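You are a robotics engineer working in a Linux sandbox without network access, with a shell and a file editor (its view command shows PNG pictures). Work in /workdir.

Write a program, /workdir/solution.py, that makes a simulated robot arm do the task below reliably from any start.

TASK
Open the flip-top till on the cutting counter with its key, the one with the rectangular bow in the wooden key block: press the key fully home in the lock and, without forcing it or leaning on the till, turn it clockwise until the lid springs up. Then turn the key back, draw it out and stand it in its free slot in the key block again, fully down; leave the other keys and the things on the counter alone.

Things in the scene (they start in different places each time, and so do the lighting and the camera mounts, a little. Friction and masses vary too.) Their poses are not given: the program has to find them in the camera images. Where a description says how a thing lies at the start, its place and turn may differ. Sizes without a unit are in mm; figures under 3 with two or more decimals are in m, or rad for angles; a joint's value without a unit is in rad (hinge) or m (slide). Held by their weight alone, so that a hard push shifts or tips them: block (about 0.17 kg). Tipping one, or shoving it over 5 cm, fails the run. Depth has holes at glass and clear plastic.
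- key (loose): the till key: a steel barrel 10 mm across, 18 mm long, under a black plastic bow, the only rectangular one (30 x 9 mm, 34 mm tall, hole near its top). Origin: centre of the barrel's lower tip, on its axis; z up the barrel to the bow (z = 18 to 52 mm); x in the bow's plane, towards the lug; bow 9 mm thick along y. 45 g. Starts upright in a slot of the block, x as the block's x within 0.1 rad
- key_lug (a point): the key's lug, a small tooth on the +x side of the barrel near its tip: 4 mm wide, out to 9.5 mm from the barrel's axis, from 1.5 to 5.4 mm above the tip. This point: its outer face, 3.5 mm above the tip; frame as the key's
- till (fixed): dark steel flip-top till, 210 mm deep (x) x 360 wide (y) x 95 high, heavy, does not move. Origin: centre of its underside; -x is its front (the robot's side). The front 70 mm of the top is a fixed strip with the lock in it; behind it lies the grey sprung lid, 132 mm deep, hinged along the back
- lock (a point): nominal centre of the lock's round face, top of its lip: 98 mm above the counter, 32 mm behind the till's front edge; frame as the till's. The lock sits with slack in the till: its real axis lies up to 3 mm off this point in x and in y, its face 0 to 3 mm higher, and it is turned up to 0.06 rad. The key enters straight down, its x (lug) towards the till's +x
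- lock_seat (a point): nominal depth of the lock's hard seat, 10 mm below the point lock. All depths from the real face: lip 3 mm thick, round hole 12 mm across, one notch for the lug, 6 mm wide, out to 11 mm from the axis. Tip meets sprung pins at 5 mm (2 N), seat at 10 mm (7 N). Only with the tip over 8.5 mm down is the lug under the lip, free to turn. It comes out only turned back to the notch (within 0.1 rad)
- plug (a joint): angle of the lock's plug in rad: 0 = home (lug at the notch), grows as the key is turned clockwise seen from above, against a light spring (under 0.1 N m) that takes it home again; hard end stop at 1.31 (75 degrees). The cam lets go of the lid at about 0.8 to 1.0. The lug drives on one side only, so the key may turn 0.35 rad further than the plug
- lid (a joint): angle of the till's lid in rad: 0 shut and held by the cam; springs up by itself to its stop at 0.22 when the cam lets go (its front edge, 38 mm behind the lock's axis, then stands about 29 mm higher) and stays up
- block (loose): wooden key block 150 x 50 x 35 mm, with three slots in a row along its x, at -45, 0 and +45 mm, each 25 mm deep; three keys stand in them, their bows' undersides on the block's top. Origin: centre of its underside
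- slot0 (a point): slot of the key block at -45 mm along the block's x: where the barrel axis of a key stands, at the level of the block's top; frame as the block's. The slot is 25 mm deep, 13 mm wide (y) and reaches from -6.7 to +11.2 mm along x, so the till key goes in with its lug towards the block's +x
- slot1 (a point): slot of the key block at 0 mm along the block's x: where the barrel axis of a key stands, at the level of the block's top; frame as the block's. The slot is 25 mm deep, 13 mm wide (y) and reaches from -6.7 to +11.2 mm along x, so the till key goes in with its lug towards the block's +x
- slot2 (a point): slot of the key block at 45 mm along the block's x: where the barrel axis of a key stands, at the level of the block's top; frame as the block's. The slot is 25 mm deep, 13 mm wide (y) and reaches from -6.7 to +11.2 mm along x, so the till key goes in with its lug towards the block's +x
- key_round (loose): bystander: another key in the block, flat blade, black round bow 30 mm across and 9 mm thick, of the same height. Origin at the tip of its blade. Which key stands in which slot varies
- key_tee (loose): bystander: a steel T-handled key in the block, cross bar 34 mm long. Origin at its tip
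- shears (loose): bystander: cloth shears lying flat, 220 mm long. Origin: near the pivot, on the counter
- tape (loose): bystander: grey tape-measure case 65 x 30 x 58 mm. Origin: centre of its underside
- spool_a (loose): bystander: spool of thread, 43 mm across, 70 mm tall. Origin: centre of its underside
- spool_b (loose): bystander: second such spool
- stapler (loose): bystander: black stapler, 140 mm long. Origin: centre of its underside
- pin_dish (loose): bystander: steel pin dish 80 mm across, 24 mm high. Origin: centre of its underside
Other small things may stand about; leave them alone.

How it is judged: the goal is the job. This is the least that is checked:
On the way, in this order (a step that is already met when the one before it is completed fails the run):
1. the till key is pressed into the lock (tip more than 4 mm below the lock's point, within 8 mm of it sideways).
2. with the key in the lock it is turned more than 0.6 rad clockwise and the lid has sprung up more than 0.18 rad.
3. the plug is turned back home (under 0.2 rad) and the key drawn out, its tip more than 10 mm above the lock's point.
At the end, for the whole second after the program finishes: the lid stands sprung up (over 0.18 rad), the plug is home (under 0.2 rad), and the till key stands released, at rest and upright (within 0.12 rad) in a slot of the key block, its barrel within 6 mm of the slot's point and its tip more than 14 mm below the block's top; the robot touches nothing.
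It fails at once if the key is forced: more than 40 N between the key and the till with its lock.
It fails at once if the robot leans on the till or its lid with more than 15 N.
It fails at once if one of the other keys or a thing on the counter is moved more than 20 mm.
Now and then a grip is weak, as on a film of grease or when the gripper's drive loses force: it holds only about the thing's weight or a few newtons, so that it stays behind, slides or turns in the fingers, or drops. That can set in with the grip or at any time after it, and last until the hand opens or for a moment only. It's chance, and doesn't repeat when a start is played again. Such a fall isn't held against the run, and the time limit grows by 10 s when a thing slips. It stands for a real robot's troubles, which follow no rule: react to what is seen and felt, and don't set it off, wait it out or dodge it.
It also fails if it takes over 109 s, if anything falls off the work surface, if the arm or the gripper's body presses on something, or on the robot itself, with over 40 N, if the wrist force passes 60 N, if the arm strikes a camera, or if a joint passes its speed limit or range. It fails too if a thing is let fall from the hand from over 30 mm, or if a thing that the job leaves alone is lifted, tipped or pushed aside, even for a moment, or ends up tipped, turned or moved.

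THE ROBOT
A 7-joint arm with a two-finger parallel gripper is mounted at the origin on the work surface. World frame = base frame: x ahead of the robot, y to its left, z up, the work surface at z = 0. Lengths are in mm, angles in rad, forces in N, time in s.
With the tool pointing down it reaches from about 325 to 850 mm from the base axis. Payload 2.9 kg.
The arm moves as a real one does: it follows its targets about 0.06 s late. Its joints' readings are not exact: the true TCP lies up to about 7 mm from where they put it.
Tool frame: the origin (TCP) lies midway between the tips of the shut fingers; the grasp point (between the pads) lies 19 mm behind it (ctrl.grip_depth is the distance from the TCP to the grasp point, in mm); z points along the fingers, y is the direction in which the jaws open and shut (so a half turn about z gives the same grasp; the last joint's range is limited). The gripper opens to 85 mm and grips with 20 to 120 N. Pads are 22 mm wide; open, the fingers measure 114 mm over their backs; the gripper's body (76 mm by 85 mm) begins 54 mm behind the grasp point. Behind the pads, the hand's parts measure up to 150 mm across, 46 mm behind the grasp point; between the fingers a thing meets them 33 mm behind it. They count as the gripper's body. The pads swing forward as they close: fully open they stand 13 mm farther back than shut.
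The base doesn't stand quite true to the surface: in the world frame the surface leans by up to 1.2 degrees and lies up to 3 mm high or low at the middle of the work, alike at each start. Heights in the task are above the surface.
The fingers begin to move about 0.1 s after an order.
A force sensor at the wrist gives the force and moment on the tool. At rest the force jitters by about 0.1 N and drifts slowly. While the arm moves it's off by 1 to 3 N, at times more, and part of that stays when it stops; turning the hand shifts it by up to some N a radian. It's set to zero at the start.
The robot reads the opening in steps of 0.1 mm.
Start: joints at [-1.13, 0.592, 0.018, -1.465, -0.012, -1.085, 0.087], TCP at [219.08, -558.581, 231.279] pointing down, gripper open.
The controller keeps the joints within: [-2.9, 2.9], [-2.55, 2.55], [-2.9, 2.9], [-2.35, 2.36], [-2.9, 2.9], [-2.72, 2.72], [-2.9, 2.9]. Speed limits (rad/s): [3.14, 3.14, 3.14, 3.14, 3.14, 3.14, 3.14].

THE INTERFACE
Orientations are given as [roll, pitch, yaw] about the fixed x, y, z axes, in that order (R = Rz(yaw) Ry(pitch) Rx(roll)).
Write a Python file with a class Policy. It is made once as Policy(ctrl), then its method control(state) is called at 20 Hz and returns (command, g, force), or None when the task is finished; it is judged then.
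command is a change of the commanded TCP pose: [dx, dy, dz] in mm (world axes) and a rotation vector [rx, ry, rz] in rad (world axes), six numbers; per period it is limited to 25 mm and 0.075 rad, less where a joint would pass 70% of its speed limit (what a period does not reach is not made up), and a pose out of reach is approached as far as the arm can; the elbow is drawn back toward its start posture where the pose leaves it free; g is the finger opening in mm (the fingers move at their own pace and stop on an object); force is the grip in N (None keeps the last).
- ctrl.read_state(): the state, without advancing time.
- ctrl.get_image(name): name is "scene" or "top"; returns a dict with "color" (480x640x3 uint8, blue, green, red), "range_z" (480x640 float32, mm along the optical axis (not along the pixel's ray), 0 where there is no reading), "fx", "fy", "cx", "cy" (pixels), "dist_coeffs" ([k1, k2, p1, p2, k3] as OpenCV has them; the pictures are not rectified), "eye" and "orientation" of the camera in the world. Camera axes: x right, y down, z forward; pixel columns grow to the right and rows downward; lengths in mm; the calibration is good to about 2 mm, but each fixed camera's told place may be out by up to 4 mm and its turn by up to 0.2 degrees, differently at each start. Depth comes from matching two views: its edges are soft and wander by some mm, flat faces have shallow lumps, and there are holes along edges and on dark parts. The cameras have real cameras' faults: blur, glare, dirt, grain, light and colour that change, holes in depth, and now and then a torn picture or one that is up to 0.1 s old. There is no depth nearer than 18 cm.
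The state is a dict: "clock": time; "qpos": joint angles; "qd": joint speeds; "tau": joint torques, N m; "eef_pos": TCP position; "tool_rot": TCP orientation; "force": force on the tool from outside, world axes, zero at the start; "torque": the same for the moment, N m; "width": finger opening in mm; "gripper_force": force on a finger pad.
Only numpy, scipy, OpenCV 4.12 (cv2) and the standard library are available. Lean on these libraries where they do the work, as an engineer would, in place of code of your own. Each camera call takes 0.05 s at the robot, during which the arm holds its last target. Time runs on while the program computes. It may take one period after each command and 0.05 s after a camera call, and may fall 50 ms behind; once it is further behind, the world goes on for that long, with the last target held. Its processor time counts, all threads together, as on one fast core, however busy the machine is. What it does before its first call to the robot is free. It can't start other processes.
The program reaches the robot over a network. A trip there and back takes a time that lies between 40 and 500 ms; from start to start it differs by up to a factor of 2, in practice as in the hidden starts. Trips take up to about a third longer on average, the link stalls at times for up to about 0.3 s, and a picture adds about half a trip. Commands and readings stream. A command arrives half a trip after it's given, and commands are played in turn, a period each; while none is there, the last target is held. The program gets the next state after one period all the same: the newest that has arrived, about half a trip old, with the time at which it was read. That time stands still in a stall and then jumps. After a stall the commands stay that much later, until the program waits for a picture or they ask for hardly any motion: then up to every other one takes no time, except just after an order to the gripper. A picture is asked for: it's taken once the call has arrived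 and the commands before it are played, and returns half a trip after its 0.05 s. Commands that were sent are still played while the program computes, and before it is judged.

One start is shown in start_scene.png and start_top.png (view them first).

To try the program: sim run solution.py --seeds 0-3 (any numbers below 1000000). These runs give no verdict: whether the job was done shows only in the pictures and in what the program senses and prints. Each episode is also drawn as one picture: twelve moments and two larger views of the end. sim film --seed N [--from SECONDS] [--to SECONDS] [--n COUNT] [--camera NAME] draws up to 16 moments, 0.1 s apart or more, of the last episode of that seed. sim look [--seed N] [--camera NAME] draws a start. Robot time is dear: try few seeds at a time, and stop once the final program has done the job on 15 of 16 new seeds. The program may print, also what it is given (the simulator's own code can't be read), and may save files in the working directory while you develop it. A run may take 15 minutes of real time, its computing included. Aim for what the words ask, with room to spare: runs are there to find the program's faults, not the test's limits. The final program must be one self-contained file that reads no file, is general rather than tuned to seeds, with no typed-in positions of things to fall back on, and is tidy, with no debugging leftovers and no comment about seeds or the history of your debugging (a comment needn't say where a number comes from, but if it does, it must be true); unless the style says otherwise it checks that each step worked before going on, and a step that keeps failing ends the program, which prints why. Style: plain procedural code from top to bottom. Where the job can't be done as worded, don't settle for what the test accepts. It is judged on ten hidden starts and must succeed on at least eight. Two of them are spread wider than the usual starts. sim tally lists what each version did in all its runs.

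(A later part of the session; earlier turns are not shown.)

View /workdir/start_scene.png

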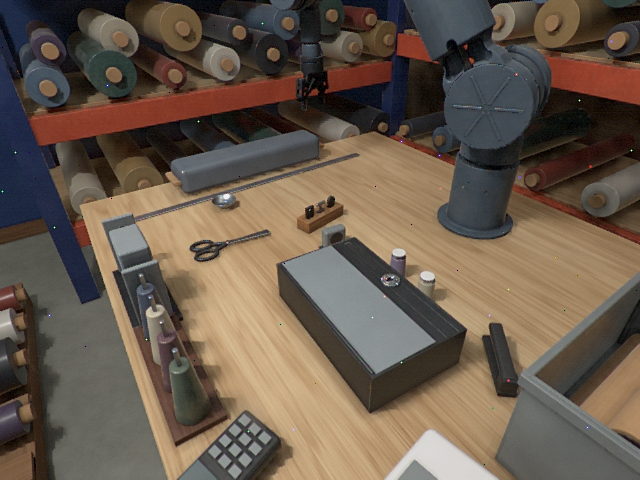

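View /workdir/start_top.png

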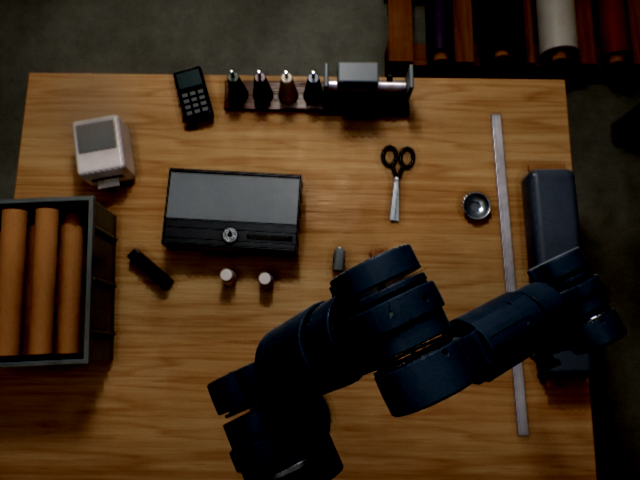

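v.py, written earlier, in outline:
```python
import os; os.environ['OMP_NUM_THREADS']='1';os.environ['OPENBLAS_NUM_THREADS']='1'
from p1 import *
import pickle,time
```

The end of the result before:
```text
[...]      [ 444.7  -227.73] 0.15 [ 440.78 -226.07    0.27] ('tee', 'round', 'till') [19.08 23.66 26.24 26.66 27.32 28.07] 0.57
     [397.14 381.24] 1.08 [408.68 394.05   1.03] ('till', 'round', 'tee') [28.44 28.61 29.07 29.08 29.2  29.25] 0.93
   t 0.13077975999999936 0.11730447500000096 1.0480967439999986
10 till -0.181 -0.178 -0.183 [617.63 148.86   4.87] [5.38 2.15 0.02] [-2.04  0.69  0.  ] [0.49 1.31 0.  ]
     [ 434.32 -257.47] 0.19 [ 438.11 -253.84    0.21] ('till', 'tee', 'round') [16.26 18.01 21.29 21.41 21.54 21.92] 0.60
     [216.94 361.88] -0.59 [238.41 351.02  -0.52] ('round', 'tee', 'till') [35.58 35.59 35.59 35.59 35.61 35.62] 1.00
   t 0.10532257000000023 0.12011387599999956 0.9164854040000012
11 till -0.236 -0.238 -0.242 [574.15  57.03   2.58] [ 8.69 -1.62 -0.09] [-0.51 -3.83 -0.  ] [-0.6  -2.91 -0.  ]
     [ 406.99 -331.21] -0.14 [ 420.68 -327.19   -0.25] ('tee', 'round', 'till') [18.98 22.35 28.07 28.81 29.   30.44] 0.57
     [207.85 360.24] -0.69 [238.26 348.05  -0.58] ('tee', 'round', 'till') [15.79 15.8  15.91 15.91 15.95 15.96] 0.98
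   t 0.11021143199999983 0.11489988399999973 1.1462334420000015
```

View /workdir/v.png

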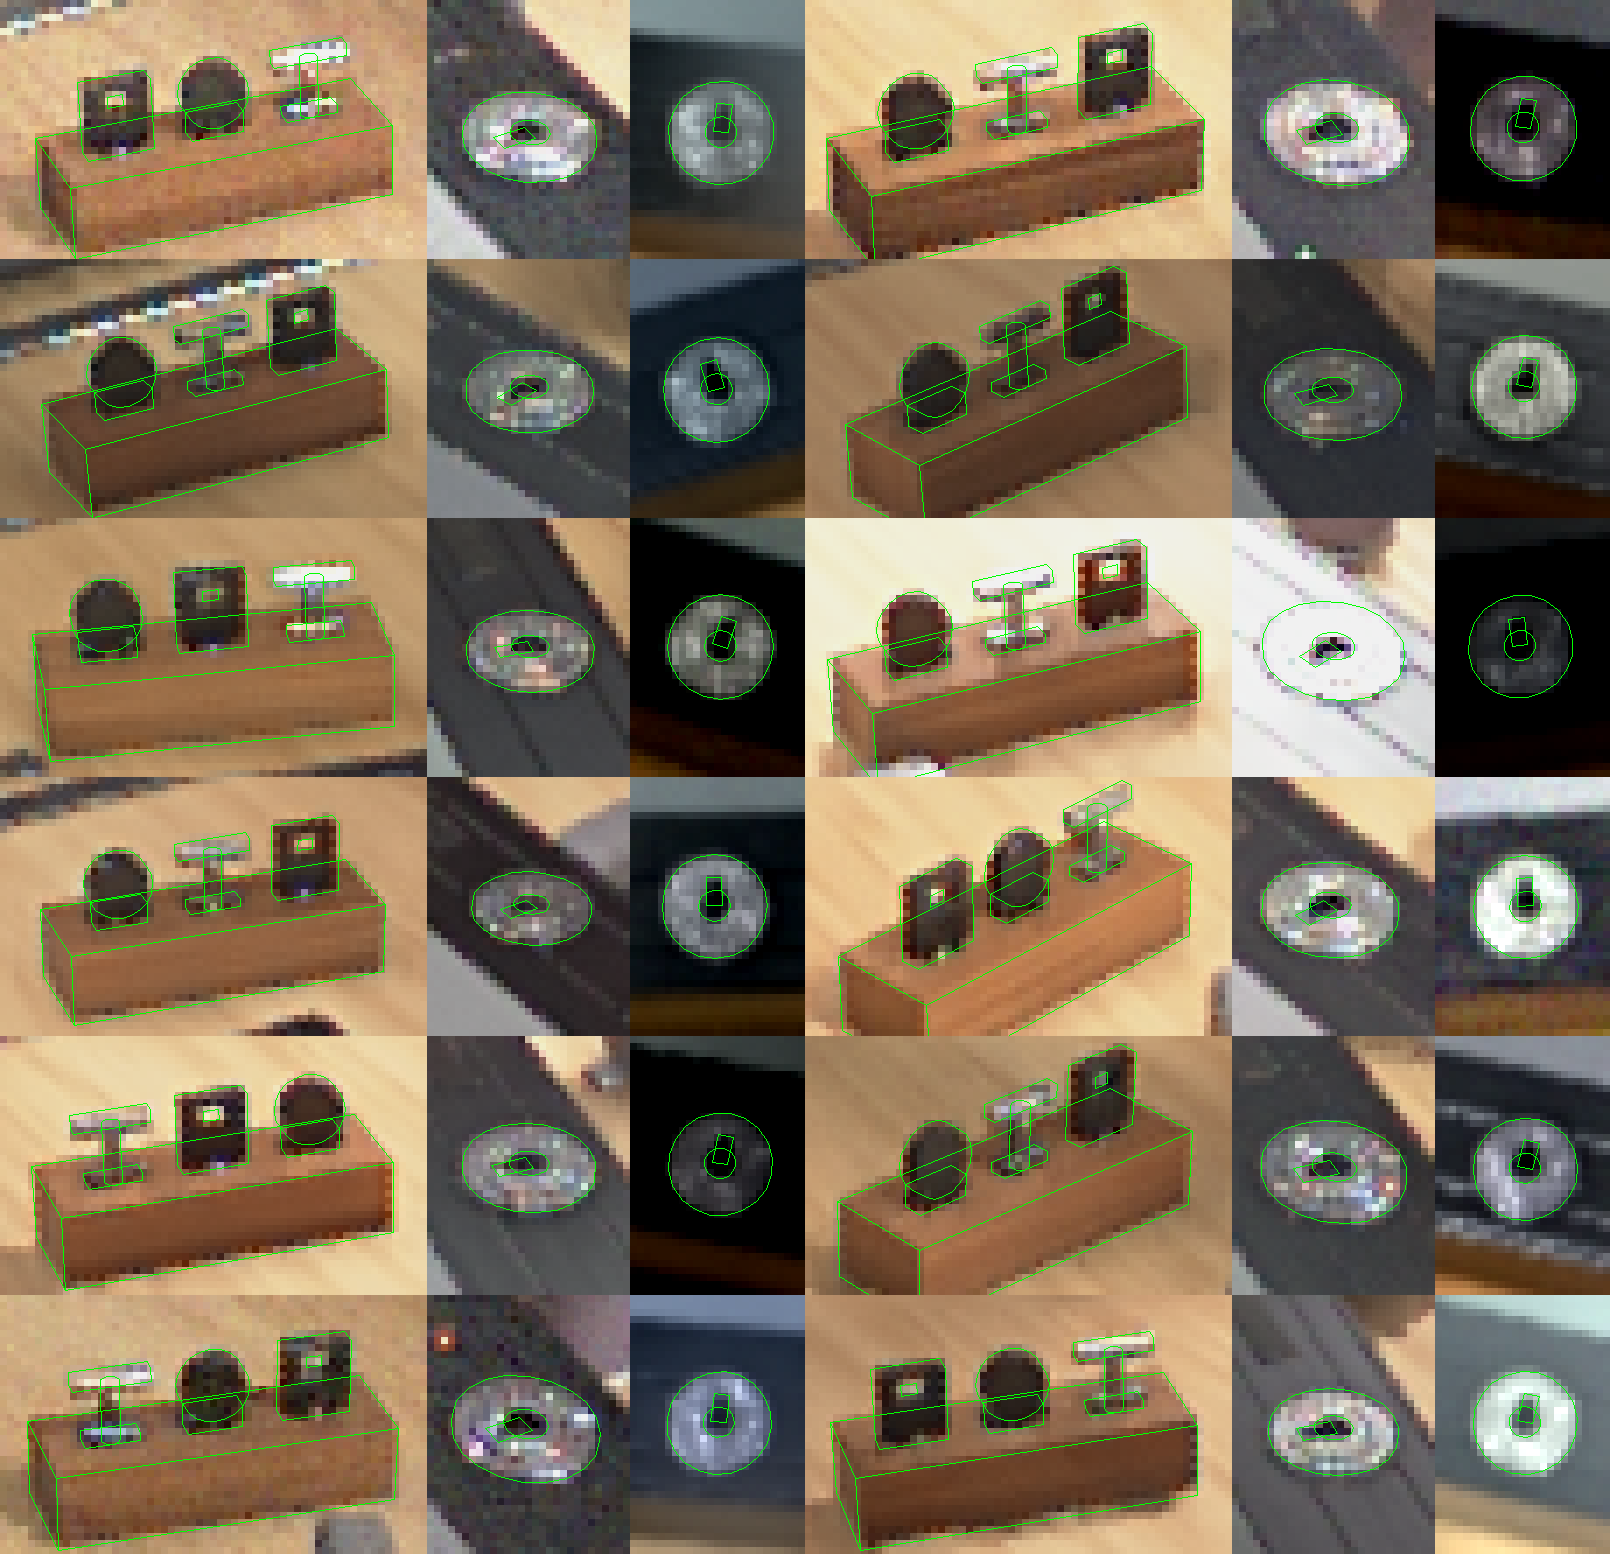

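```bash
cd /workdir; cat > e1.py <<'E'

import pickle
np.set_printoptions(suppress=True,precision=2,linewidth=200)
FLIP=np.diag([1.,-1,-1])
LOG=[];IM={}
def tick(r,pos,rot):
    cmd=[*(pos-r.pos),*Rotation.from_matrix(rot@r.rot.T).as_rotvec()]
    r.pos,r.rot=pos.copy(),rot
    yield cmd,r.g,r.f
    LOG.append((r.tag,r.pos,r.rot,r.state))
def wait(r,t):
    for _ in range(round(t/PERIOD)): yield from tick(r,r.pos,r.rot)
def move(r,pos,rot=None,v=250,T=None):
    p0,r0=r.pos,r.rot; rot=r0 if rot is None else rot
    rv=Rotation.from_matrix(rot@r0.T).as_rotvec(); d=np.linalg.norm(pos-p0)
    n=int(np.ceil((T or max(d/v,np.sqrt(d/150),np.linalg.norm(rv)/.7,.2))/PERIOD))
    for i in range(1,n+1):
        s=i/n; s=s**3*(10-15*s+6*s*s)
        yield from tick(r,p0+s*(pos-p0),Rotation.from_rotvec(s*rv).as_matrix()@r0)
def rep(r,tag):
    s=r.state; print(tag,'%.2f'%s['clock'],r.pos,'err',s['eef_pos']-r.pos,1000*Rotation.from_matrix(Rotation.from_euler('xyz',s['tool_rot']).as_matrix()@r.rot.T).as_rotvec(),'F',s['force'],'M',s['torque']*1000,s['width'],round(s['gripper_force'],1))
def snap(r,tag):
    IM[tag]=([r.c.get_image('scene') for _ in range(2)],r.c.get_image('top'),r.state); rep(r,tag)
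def job(r):
    r.pos=np.array(r.state['eef_pos']); r.rot=Rotation.from_euler('xyz',r.state['tool_rot']).as_matrix()
    yield from move(r,r.pos+[-260,0,30])
    for i in range(4):
        yield from wait(r,.3); rep(r,'park')
    t=merge_shots([r.c.get_image('top') for _ in range(1)]); s=merge_shots([r.c.get_image('scene') for _ in range(3)])
    ct=point_cloud(t); pt=fit_counter(ct); ps=fit_counter(point_cloud(s))
    pl=(pt+ps)/2; up=unit(np.r_[-pl[:2],1]); pl[2]-=pl@[500,-100,1]
    c,y=find_boxes(ct,pt,TILL_SIZE,60,125)[0]; y=wrap(y+np.pi/2,np.pi)
    o2,y2=fit_till(s,pl,up,c,y); ta=upright(up,y2); lock=fit_lock(s,o2,ta)
    c,y=find_boxes(ct,pt,BLOCK_SIZE,20,85)[0]; f=fit_block(s,pl,up,c,wrap(y,np.pi))[0][0]
    ba=upright(up,f[2][2]); slot=on_plane(pl,f[2])+ba@[SLOTS[f[1].index('till')],0,35]
    IM['bg']=(s,slot,ba,lock,ta); print(slot,lock)
    r.g=0
    yield from move(r,slot+up*110,ba@FLIP)
    yield from move(r,slot+up*50); yield from wait(r,.8); snap(r,'shut')
    f0=r.state['force']
    yield from move(r,slot+up*42)
    for i in range(30):
        yield from move(r,r.pos-up*.7,T=.1); yield from wait(r,.45); rep(r,'down')
        if (r.state['force']-f0)[2]>8: break
    top=r.state['eef_pos']
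    yield from move(r,slot+up*50); r.g=30; yield from wait(r,.8); snap(r,'open')
    yield from move(r,slot+up*((top-slot)@up-26)); yield from wait(r,.6); rep(r,'pre')
    r.f=60
    for g in range(28,3,-2):
        r.g=g; yield from wait(r,.2); rep(r,'close')
    r.g=0; yield from wait(r,.8); snap(r,'grip')
    yield from move(r,r.pos+up*60,v=50); yield from wait(r,.6); snap(r,'lift')
    yield from move(r,r.pos+up*80)
    yield from move(r,lock+up*110,ta@FLIP); yield from wait(r,.6); snap(r,'high')
    yield from move(r,lock+up*42); yield from wait(r,.6); snap(r,'low')
    for ax in(0,1):
        for d in(1,1,1,-1,-1,-1):
            yield from move(r,r.pos+np.eye(3)[ax]*d,T=.1); yield from wait(r,.5); rep(r,'step')
    yield from move(r,lock+up*33+ta[:,1]*12); yield from wait(r,.6);f0=r.state['force']
    for i in range(30):
        yield from move(r,r.pos-up*.7,T=.1); yield from wait(r,.45); rep(r,'down')
        if (r.state['force']-f0)[2]>14: break
    snap(r,'touch')
    for i in range(8):
        yield from move(r,r.pos+ta[:,0]*.5,T=.1); yield from wait(r,.4); rep(r,'slide')
    pickle.dump((LOG,IM),open('d/e1.pkl','wb'))
class Policy:
    def __init__(s,c):
        s.r=SimpleNamespace(c=c,g=85,f=40,tag=''); s.j=job(s.r)
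    def control(s,st):
        s.r.state=st; return next(s.j,None)
E
cat p1.py e1.py > exp.py; sim run exp.py --seeds 2
```

```text
seed 2: ran (54.4 s, 0.46 s of it while the program computed)
  peaks (forces smoothed over 0.04 s; joint_speed as a share of its limit): {'wrist_N': 42.28, 'joint_speed': 0.26}
  printed:
    park 1.57 [ -41.07 -555.04  258.87] err [ 0.02 -3.36  3.4 ] [-9.3  -0.49 -0.72] F [ 0.34  0.11 -0.12] M [10.04 -6.99  7.26] 85.008 0.0
    park 1.88 [ -41.07 -555.04  258.87] err [-0.36 -3.39  3.7 ] [-9.01 -0.52 -1.4 ] F [ 0.36 -0.36  0.01] M [ -2.44 -18.23   9.34] 85.008 0.0
    park 2.18 [ -41.07 -555.04  258.87] err [-0.06 -3.6   3.37] [-8.6  -1.95 -1.18] F [ 0.46  0.34 -0.11] M [ 4.41 -8.07  8.91] 85.008 0.0
    park 2.46 [ -41.07 -555.04  258.87] err [ 0.66 -3.92  3.21] [-8.66 -3.02 -1.92] F [-0.08 -0.26  0.01] M [10.2  12.34  0.59] 85.008 0.0
    [ 475.43 -367.37   29.48] [540.55  17.11 101.81]
    shut 7.72 [ 475.66 -368.43   79.47] err [-0.77 -2.9   2.53] [-2.8  -5.15 -0.92] F [ 0.23  0.74 -0.56] M [-18.82 -16.18  -9.84] 0.0 0.0
    down 9.36 [ 475.62 -368.24   70.77] err [-0.01 -3.38  2.04] [-2.6  -5.22 -1.1 ] F [0.35 0.89 0.43] M [-19.12  -2.06  -3.02] 0.0 0.0
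    down 9.92 [ 475.62 -368.23   70.07] err [-0.07 -3.38  2.33] [-2.77 -5.42 -1.05] F [-0.15  0.66 -0.23] M [-17.29  11.57  -4.16] 0.0 0.0
    down 10.47 [ 475.62 -368.22   69.37] err [-0.09 -3.35  2.22] [-2.69 -5.3  -1.17] F [-0.15  0.82 -0.13] M [-15.17  -8.78  -5.04] 0.0 0.0
    down 11.03 [ 475.61 -368.2    68.67] err [ 0.7  -3.85  2.22] [-4.09 -7.5  -1.21] F [0.06 0.71 0.16] M [-5.38 10.86 -3.29] 0.0 0.0
    down 11.57 [ 475.61 -368.19   67.97] err [ 0.57 -3.78  2.21] [-3.88 -7.15 -1.22] F [-0.19  0.61 -0.19] M [-11.31  -3.11  -3.78] 0.0 0.0
    down 12.12 [ 475.61 -368.17   67.27] err [ 0.42 -3.69  2.22] [-3.63 -6.74 -1.21] F [ 0.36  0.74 -0.1 ] M [-14.44  -2.63  -3.76] 0.0 0.0
    down 12.68 [ 475.6  -368.16   66.57] err [ 0.23 -3.57  2.23] [-3.28 -6.19 -1.19] F [0.03 0.8  0.07] M [-9.33 -4.31 -1.2 ] 0.0 0.0
    down 13.22 [ 475.6  -368.14   65.87] err [-0.16 -3.28  1.99] [-2.55 -5.17 -1.18] F [-0.06  0.69 -0.05] M [-15.9   -5.02  -1.8 ] 0.0 0.0
    down 13.78 [ 475.6  -368.13   65.17] err [-0.21 -3.25  2.08] [-2.28 -4.79 -1.19] F [ 0.44  1.2  -0.07] M [-19.17   1.31  -1.32] 0.0 0.0
    down 14.32 [ 475.59 -368.11   64.47] err [-0.56 -3.07  2.37] [-1.97 -4.14 -1.19] F [ 0.23  1.51 -0.5 ] M [-7.56  8.52  0.32] 0.0 0.0
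    down 14.88 [ 475.59 -368.1    63.77] err [-0.24 -3.29  2.88] [-2.53 -4.99 -1.2 ] F [-0.01  1.08 -0.24] M [-10.11  15.05  -3.26] 0.0 0.0
    down 15.42 [ 475.59 -368.08   63.07] err [-0.39 -3.19  2.16] [-2.3  -4.63 -1.19] F [0.25 1.03 1.03] M [-50.52 -37.21  -6.8 ] 0.0 0.5
    down 15.97 [ 475.58 -368.07   62.37] err [ 0.77 -3.97  2.87] [-4.   -7.11 -1.18] F [0.36 0.67 0.37] M [-36.55 -12.08  -6.5 ] 0.0 0.0
    down 16.52 [ 475.58 -368.05   61.67] err [ 0.68 -4.21  3.38] [-4.12 -6.88 -1.53] F [-0.07  1.09 12.61] M [85.17 63.04 -2.71] 0.0 6.1
    open 17.66 [ 475.66 -368.43   79.47] err [ 0.27 -3.3   2.03] [-2.82 -6.19 -1.15] F [-0.03  0.83 -0.34] M [ -4.01  -6.1  -11.33] 29.945999999999998 0.0
    pre 19.68 [ 475.48 -367.58   39.15] err [ 0.72 -3.88  3.26] [-4.08 -7.14 -1.06] F [-0.23  0.83 -0.01] M [-16.81 -11.74  -3.82] 29.945999999999998 0.0
    close 19.88 [ 475.48 -367.58   39.15] err [ 0.68 -3.84  3.2 ] [-3.99 -7.06 -0.29] F [-0.12  1.25  0.08] M [-17.37   8.34 -10.89] 29.945999999999998 0.0
    close 20.08 [ 475.48 -367.58   39.15] err [ 0.   -3.26  1.88] [-2.19 -5.6  -1.87] F [-0.06  1.03 -0.14] M [-14.23  -5.03 -10.44] 28.013999999999996 0.0
    close 20.27 [ 475.48 -367.58   39.15] err [-0.42 -3.72  2.01] [-2.86 -5.17 -2.44] F [ 0.    0.93 -0.28] M [-23.99  -3.69  -5.32] 25.944 0.0
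    close 20.48 [ 475.48 -367.58   39.15] err [-0.01 -3.19  2.02] [-2.86 -5.2  -0.6 ] F [ 0.12  0.87 -0.09] M [-21.26  -3.6   -0.37] 24.011999999999997 0.0
    close 20.68 [ 475.48 -367.58   39.15] err [-0.01 -3.19  2.03] [-2.86 -5.2  -0.6 ] F [-0.03  1.09 -0.32] M [-12.64  -0.46  -8.64] 21.942 0.0
    close 20.88 [ 475.48 -367.58   39.15] err [-0.01 -3.2   2.03] [-2.87 -5.21 -0.6 ] F [-0.11  0.93 -0.21] M [-16.87  -5.86  -6.53] 20.01 0.0
    close 21.07 [ 475.48 -367.58   39.15] err [ 0.   -3.19  2.03] [-2.87 -5.21 -0.59] F [ 0.24  1.1  -0.16] M [-15.56   2.53  -1.61] 17.939999999999998 0.0
    close 21.27 [ 475.48 -367.58   39.15] err [ 0.13 -2.79  1.94] [-1.94 -5.77 -1.05] F [-0.14  1.3  -0.2 ] M [-14.     3.53  -2.88] 16.008 0.0
    close 21.48 [ 475.48 -367.58   39.15] err [ 0.02 -2.94  1.98] [-2.2  -5.65 -1.2 ] F [ 0.01  1.07 -0.16] M [-16.    -9.67  -6.19] 13.937999999999999 0.0
    close 21.68 [ 475.48 -367.58   39.15] err [-0.4  -3.36  2.1 ] [-2.76 -5.24 -1.79] F [ 0.1   0.92 -0.03] M [-15.86   7.39  -7.05] 12.005999999999998 0.0
    close 21.88 [ 475.48 -367.58   39.15] err [-0.42 -3.38  2.11] [-2.78 -5.24 -1.84] F [0.43 0.57 0.28] M [-15.25   6.36  -3.77] 9.936 0.0
    close 22.07 [ 475.48 -367.58   39.15] err [-0.4  -3.46  2.17] [-2.9  -5.28 -1.85] F [0.26 0.63 1.66] M [19.79 21.48  7.62] 8.556 23.8
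    close 22.27 [ 475.48 -367.58   39.15] err [-0.33 -3.53  2.28] [-3.01 -5.46 -1.87] F [0.04 0.85 2.16] M [46.81 47.27 -2.32] 7.728 59.3
    grip 23.07 [ 475.48 -367.58   39.15] err [-0.34 -3.54  2.26] [-3.02 -5.48 -1.23] F [0.31 1.02 2.32] M [ 42.64 -27.14  -8.52] 7.728 59.3
    lift 25.73 [ 475.75 -368.84   99.14] err [ 0.37 -2.85  2.33] [-2.52 -6.19 -0.41] F [-0.48  1.05 -0.26] M [-18.57  12.46  -8.64] 7.728 58.8
    high 29.57 [541.05  14.79 211.78] err [ 0.57 -4.04  2.74] [-5.15 -6.97  0.48] F [-0.01  0.73 -0.41] M [-27.44   6.19 -13.29] 7.728 58.9
    low 31.74 [540.74  16.23 143.8 ] err [-0.02 -3.54  1.33] [-2.93 -4.04 -1.14] F [ 0.49  0.82 -0.  ] M [ -9.21  -9.48 -10.24] 7.728 58.9
    step 33.41 [541.74  16.23 143.8 ] err [ 0.25 -3.56  2.91] [-2.51 -8.18 -1.61] F [-0.18  1.34 -0.65] M [  6.4   -6.57 -18.49] 7.728 58.9
    step 34.00 [542.74  16.23 143.8 ] err [ 2.23 -3.55  4.66] [ -1.8  -13.91  -1.9 ] F [-0.36  0.67 -0.36] M [-13.95  22.26 -10.21] 7.728 58.9
    step 34.60 [543.74  16.23 143.8 ] err [ 0.89 -4.09  2.59] [-2.7  -8.1  -2.75] F [-0.12  1.11 -0.44] M [-24.02  -2.34  -8.79] 7.728 58.9
    step 35.20 [542.74  16.23 143.8 ] err [ 0.55 -3.49  2.77] [-2.85 -5.8  -1.14] F [-0.28  1.03 -0.43] M [-8.7   6.37 -8.62] 7.728 58.9
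    step 35.81 [541.74  16.23 143.8 ] err [-0.55 -3.53  2.19] [-2.78 -3.19 -1.02] F [ 0.28  0.94 -0.09] M [-24.85   5.14  -5.99] 7.728 58.9
    step 36.39 [540.74  16.23 143.8 ] err [-0.82 -3.63  1.38] [-2.96 -3.52 -1.12] F [-0.02  1.4  -0.63] M [-18.35  -2.13  -8.22] 7.728 58.9
    step 37.01 [540.74  17.23 143.8 ] err [-1.02 -3.32  1.45] [-2.59 -3.58  0.01] F [ 0.2   1.35 -0.36] M [-21.89   2.73  -4.74] 7.728 58.9
    step 37.59 [540.74  18.23 143.8 ] err [-1.22 -3.37  1.59] [-2.89 -3.67  0.36] F [ 0.04  0.91 -0.2 ] M [-10.25  -0.36  -7.33] 7.728 58.9
    step 38.20 [540.74  19.23 143.8 ] err [ 0.11 -3.41  2.36] [-2.42 -6.2  -1.59] F [ 0.04  0.99 -0.8 ] M [-10.68  -7.21  -3.39] 7.728 58.9
    step 38.79 [540.74  18.23 143.8 ] err [-0.03 -3.27  2.52] [-3.3 -6.3 -1.8] F [-0.21  1.17 -0.33] M [-19.07   4.64   0.73] 7.728 58.9
    step 39.40 [540.74  17.23 143.8 ] err [ 0.81 -1.7   2.83] [-1.93 -7.78  0.98] F [-0.37  0.99 -0.31] M [ -6.76   8.69 -13.56] 7.728 58.9
    step 39.99 [540.74  16.23 143.8 ] err [ 0.9  -3.36  2.86] [-1.97 -7.88 -1.62] F [-0.3   1.39 -0.49] M [-13.05  -5.09  -6.23] 7.728 58.9
    down 41.50 [543.14  28.18 134.34] err [ 0.74 -4.1   3.2 ] [-3.23 -8.61 -1.79] F [-0.07  1.11 -0.22] M [-6.77  4.87 -8.62] 7.728 58.9
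    down 42.05 [543.14  28.19 133.64] err [ 0.   -4.18  2.24] [-3.65 -5.55 -1.75] F [-0.27  1.09 -0.58] M [-14.2   -5.6  -10.14] 7.728 58.9
    down 42.61 [543.14  28.21 132.94] err [ 1.14 -3.71  2.89] [-2.3  -8.88 -2.88] F [ 0.29  0.75 -0.11] M [-9.7   2.31  4.88] 7.728 58.9
    down 43.15 [543.13  28.22 132.24] err [ 0.58 -3.81  2.3 ] [-2.66 -6.51 -2.88] F [ 0.03  1.15 -0.05] M [-14.46   0.02 -10.58] 7.728 58.9
    down 43.71 [543.13  28.24 131.54] err [ 0.63 -2.35  2.85] [-1.86 -6.4   0.2 ] F [-0.16  1.27  0.01] M [ -5.96   0.21 -11.96] 7.728 58.9
    down 44.25 [543.13  28.25 130.84] err [ 0.34 -2.49  2.25] [-2.09 -5.9   0.06] F [-0.44  1.5  -0.65] M [-5.34 19.6  -8.99] 7.728 58.9
    down 44.80 [543.12  28.27 130.14] err [ 0.89 -2.55  2.5 ] [-2.07 -7.99  0.67] F [-0.04  1.5  -0.2 ] M [-13.13  -7.1   -9.22] 7.728 58.9
    down 45.36 [543.12  28.28 129.44] err [-0.66 -2.78  1.47] [-2.63 -4.01  0.63] F [-0.17  1.42 -0.15] M [-19.35   0.74  -8.9 ] 7.728 58.9
    down 45.91 [543.12  28.3  128.74] err [-0.48 -2.79  2.14] [-2.59 -4.54  0.6 ] F [-0.63  0.55 -0.55] M [-12.1   16.7   -7.06] 7.728 58.9
    down 46.46 [543.11  28.31 128.04] err [ 0.17 -3.61  3.01] [-3.28 -6.7  -0.71] F [ 0.18  0.3  -0.3 ] M [-35.54  -3.21  -2.44] 7.728 58.9
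    down 47.00 [543.11  28.33 127.34] err [ 1.16 -3.27  3.01] [-2.38 -8.63 -1.73] F [-1.64  2.36 13.17] M [394.76 354.06   8.88] 7.728 60.8
    down 47.55 [543.11  28.34 126.64] err [ 1.17 -3.27  3.71] [-2.4  -8.62 -1.69] F [-1.73  2.44 13.36] M [359.04 347.51  12.61] 7.728 60.8
    down 48.10 [543.1   28.36 125.94] err [ 1.34 -3.33  4.16] [-2.55 -8.73 -1.74] F [-4.94  3.7  24.95] M [ 651.96 1105.58   22.05] 7.728 62.3
    touch 48.10 [543.1   28.36 125.94] err [ 1.34 -3.33  4.16] [-2.55 -8.73 -1.74] F [-4.94  3.7  24.95] M [ 651.96 1105.58   22.05] 7.728 62.3
    slide 49.42 [543.59  28.25 125.93] err [ 0.85 -3.23  4.16] [-2.55 -8.73 -1.74] F [-5.16  4.06 25.04] M [ 654.63 1110.53    9.84] 7.728 62.3
    slide 49.93 [544.08  28.15 125.93] err [ 0.36 -3.12  4.17] [-2.55 -8.74 -1.74] F [-5.1   3.79 24.64] M [ 659.45 1106.94   14.49] 7.728 62.3
    slide 50.44 [544.57  28.05 125.93] err [-0.08 -3.05  3.97] [-2.72 -8.32 -1.66] F [-5.96  4.89 33.89] M [ 901.26 1327.45   19.5 ] 7.728 63.6
    slide 50.94 [545.06  27.95 125.92] err [-0.57 -2.95  3.97] [-2.72 -8.32 -1.65] F [-6.3   5.14 33.82] M [ 907.47 1320.52   21.48] 7.728 63.6
    slide 51.43 [545.55  27.85 125.92] err [-0.62 -3.44  4.01] [-2.48 -9.19 -2.88] F [-4.16  5.78 31.92] M [1099.31  820.96   27.3 ] 7.728 63.6
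    slide 51.92 [546.04  27.74 125.91] err [-1.07 -3.37  3.81] [-2.66 -8.76 -2.8 ] F [-5.39  6.98 41.17] M [1383.79 1046.99   39.5 ] 7.728 64.8
    slide 52.43 [546.53  27.64 125.91] err [-1.56 -3.27  3.81] [-2.66 -8.76 -2.79] F [-5.36  6.55 41.25] M [1354.24 1055.55   33.93] 7.728 64.8
    slide 52.93 [547.02  27.54 125.9 ] err [-1.21 -4.23  3.94] [-2.67 -9.89 -4.78] F [-4.75  4.64 34.98] M [1001.5   844.9    31.17] 7.728 64.0
seed 2 drawn, picture: /workdir/pics/film_13_2.png
1 run
```

```bash
cd /workdir; cat > pl.py <<'E'
import numpy as np,cv2
def plot(t,panels,fn,W=1700,H=260):
    out=[]; t=np.array(t)
    for name,Y,lim in panels:
        Y=np.array(Y).reshape(len(t),-1); a=np.full((H,W,3),255,np.uint8); lo,hi=lim or (Y.min(),Y.max()+1e-6)
        X=50+(t-t[0])/(t[-1]-t[0])*(W-60)
        for v in np.linspace(lo,hi,7):
            y=int(H-15-(v-lo)/(hi-lo)*(H-30)); cv2.line(a,(50,y),(W,y),(220,)*3); cv2.putText(a,'%.1f'%v,(0,y+4),0,.4,(0,0,0))
        st=max(1,int((t[-1]-t[0])/30))
        for s in range(int(t[0])+1,int(t[-1])+1,st):
            x=int(50+(s-t[0])/(t[-1]-t[0])*(W-60)); cv2.line(a,(x,0),(x,H),(230,)*3); cv2.putText(a,str(s),(x,H-2),0,.4,(0,0,0))
        for k in range(Y.shape[1]):
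            cv2.polylines(a,[np.c_[X,(H-15-(Y[:,k]-lo)/(hi-lo)*(H-30)).clip(-5,H+5)].astype(np.int32)],False,[(0,0,220),(0,150,0),(220,0,0),(0,0,0),(200,0,200),(0,170,200),(180,180,0)][k],1,cv2.LINE_AA)
        cv2.putText(a,name,(60,14),0,.5,(0,0,0)); out.append(a)
    cv2.imwrite(fn,np.vstack(out))
E
cat > v2.py <<'E'
from v import *; from pl import plot
L,IM=pickle.load(open('d/e1.pkl','rb'))
L=[l for l in L if l[3]['clock']>32]
t=[l[3]['clock'] for l in L]; P=np.array([l[3]['eef_pos'] for l in L]); C=np.array([l[1] for l in L])
plot(t,[('err',P-C-[.15,-3.5,2.4],(-3,3)),('F',[l[3]['force'] for l in L],(-6,42)),('F',[l[3]['force'] for l in L],(-3,3)),('qd',[l[3]['qd']*1000 for l in L],(-30,30))],'v2.png')
s,slot,ba,lock,ta=IM['bg'];A=[]
for k in('shut','open','grip','lift','high','low','touch'):
    v=merge_shots(IM[k][0]); p=IM[k][2]['eef_pos']
    A.append(draw(v,[(0,p+box((-.5,.5),(-.5,.5),(-.5,.5)))],p+[0,0,15],(28,36),7))
A.append(cv2.resize(IM['low'][1]['color'][:,100:480],A[0].shape[1::-1]))
cv2.imwrite('v.png',np.vstack([np.hstack(A[:4]),np.hstack(A[4:])]))
E
python3 v2.py
```

View /workdir/v.png

View /workdir/v2.png

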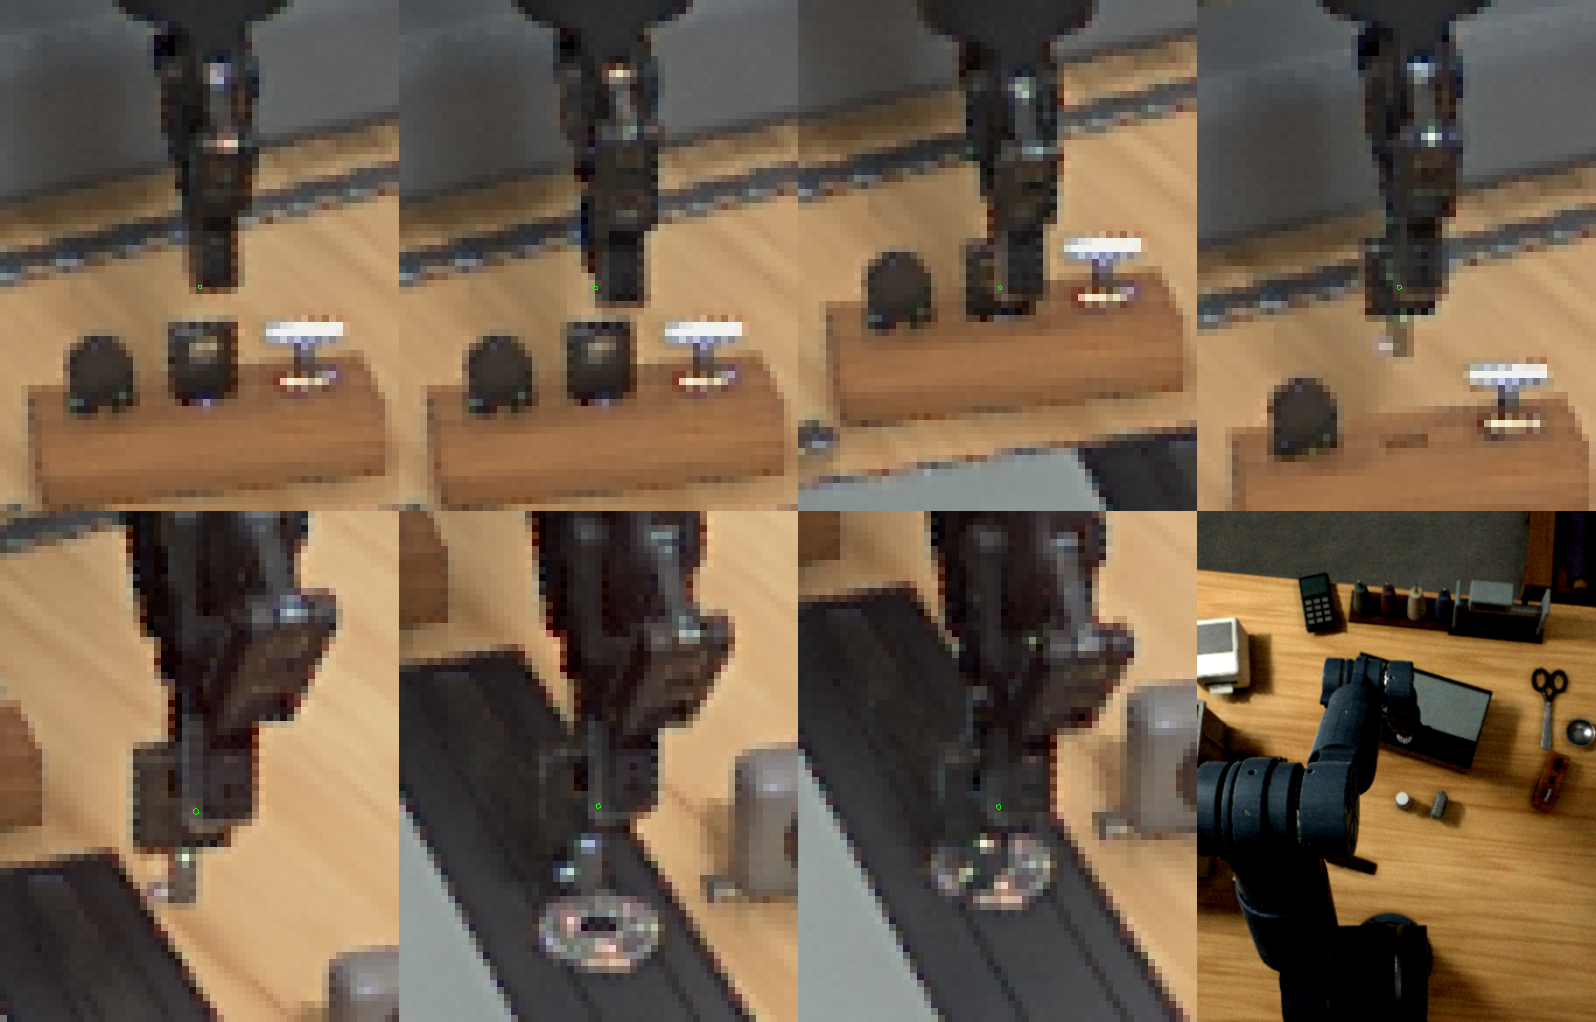

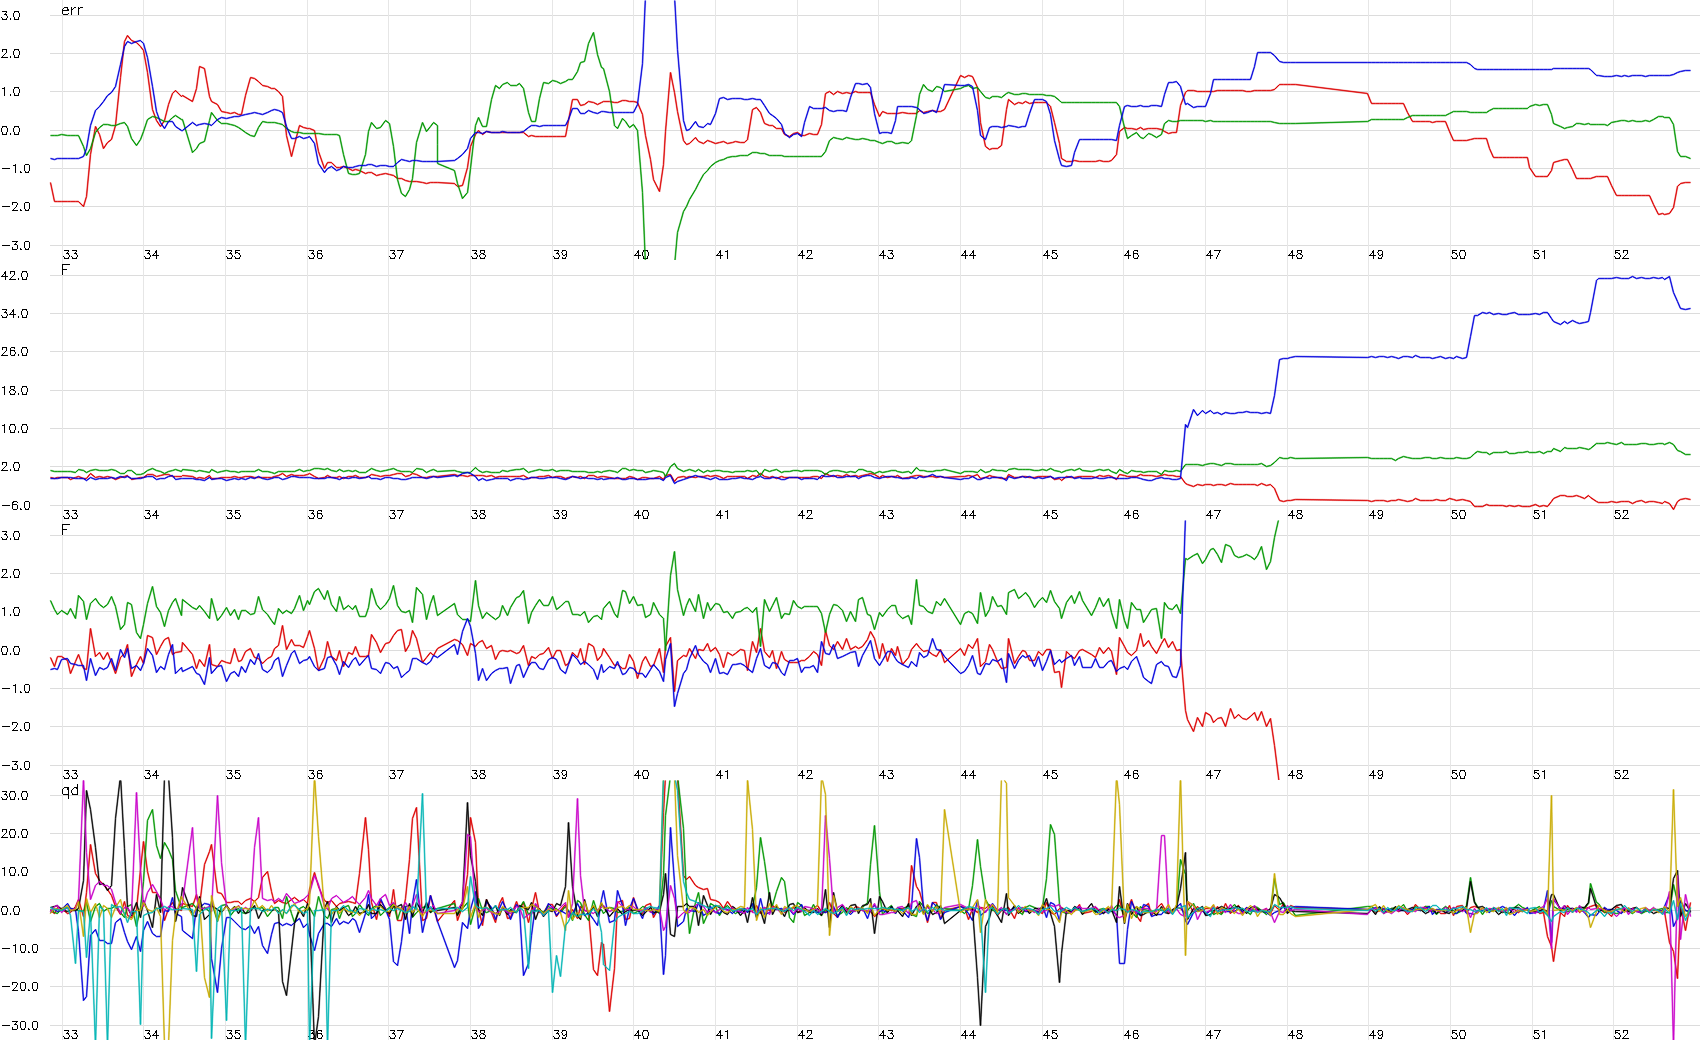

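```bash
cd /workdir; python3 - <<'E'
s=open('e1.py').read()
a=s.index('def job'); b=s.index('class Policy')
s=s[:a]+'''def job(r):
    r.pos=np.array(r.state['eef_pos']); r.rot=Rotation.from_euler('xyz',r.state['tool_rot']).as_matrix()
    yield from move(r,np.array([520,-200,230.]),FLIP)
    yield from move(r,np.array([540,100,170.]),FLIP)
    yield from wait(r,1)
    for name,v,dp,dr in [('n3',3,0,0),('n8',8,0,0),('a',3,[.4,.4,.4],[0,0,0]),('b',3,[1,1,0],[0,0,0]),('c',3,[0,0,0],[.002,.002,.002]),('d',3,[0,0,0],[.004,.004,.004]),('e',3,[0,0,0],[.001,.001,.001])]:
        r.tag=name; p=np.array([540,100,170.])
        for i in range(100):
            k=i%50
            if k<6: p=p+np.array([.2,-.2,v*.05*38/6])*[1-2*(i>49),1-2*(i>49),1]
            elif k>=12: p=p-[0,0,v*.05]
            sg=(-1)**i
            yield from tick(r,p+sg*np.array(dp),Rotation.from_rotvec(sg*np.ones(3)*dr).as_matrix()@FLIP)
            LOG[-1]=(name,p,FLIP,r.state)
    pickle.dump((LOG,IM),open('d/e2.pkl','wb'))
'''+s[b:]
open('e2.py','w').write(s)
E
cat p1.py e2.py > exp.py; sim run exp.py --seeds 2
cat > v2.py <<'E'
from v import *; from pl import plot
L,IM=pickle.load(open('d/e2.pkl','rb'))
L=[l for l in L if l[0]]
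t=[l[3]['clock'] for l in L]; P=np.array([l[3]['eef_pos'] for l in L]); C=np.array([l[1] for l in L])
plot(t,[('err',P-np.roll(C,5,0)-[.15,-3.55,2.4],(-3,3)),('z',np.c_[P[:,2]-2.4,C[:,2]],None),('F',[l[3]['force'] for l in L],(-6,6)),('qd',[l[3]['qd']*1000 for l in L],(-60,60))],'v2.png')
print(L[-1][3]['qpos'])
E
python3 v2.py
```

View /workdir/v2.png

```text
seed 2: ran (40.97 s)
  peaks (forces smoothed over 0.04 s; joint_speed as a share of its limit): {'wrist_N': 2.2, 'joint_speed': 0.25}
seed 2 drawn, picture: /workdir/pics/film_14_2.png
1 run
[ 0.3   0.59 -0.05 -1.67  0.03 -0.88  0.23]
```

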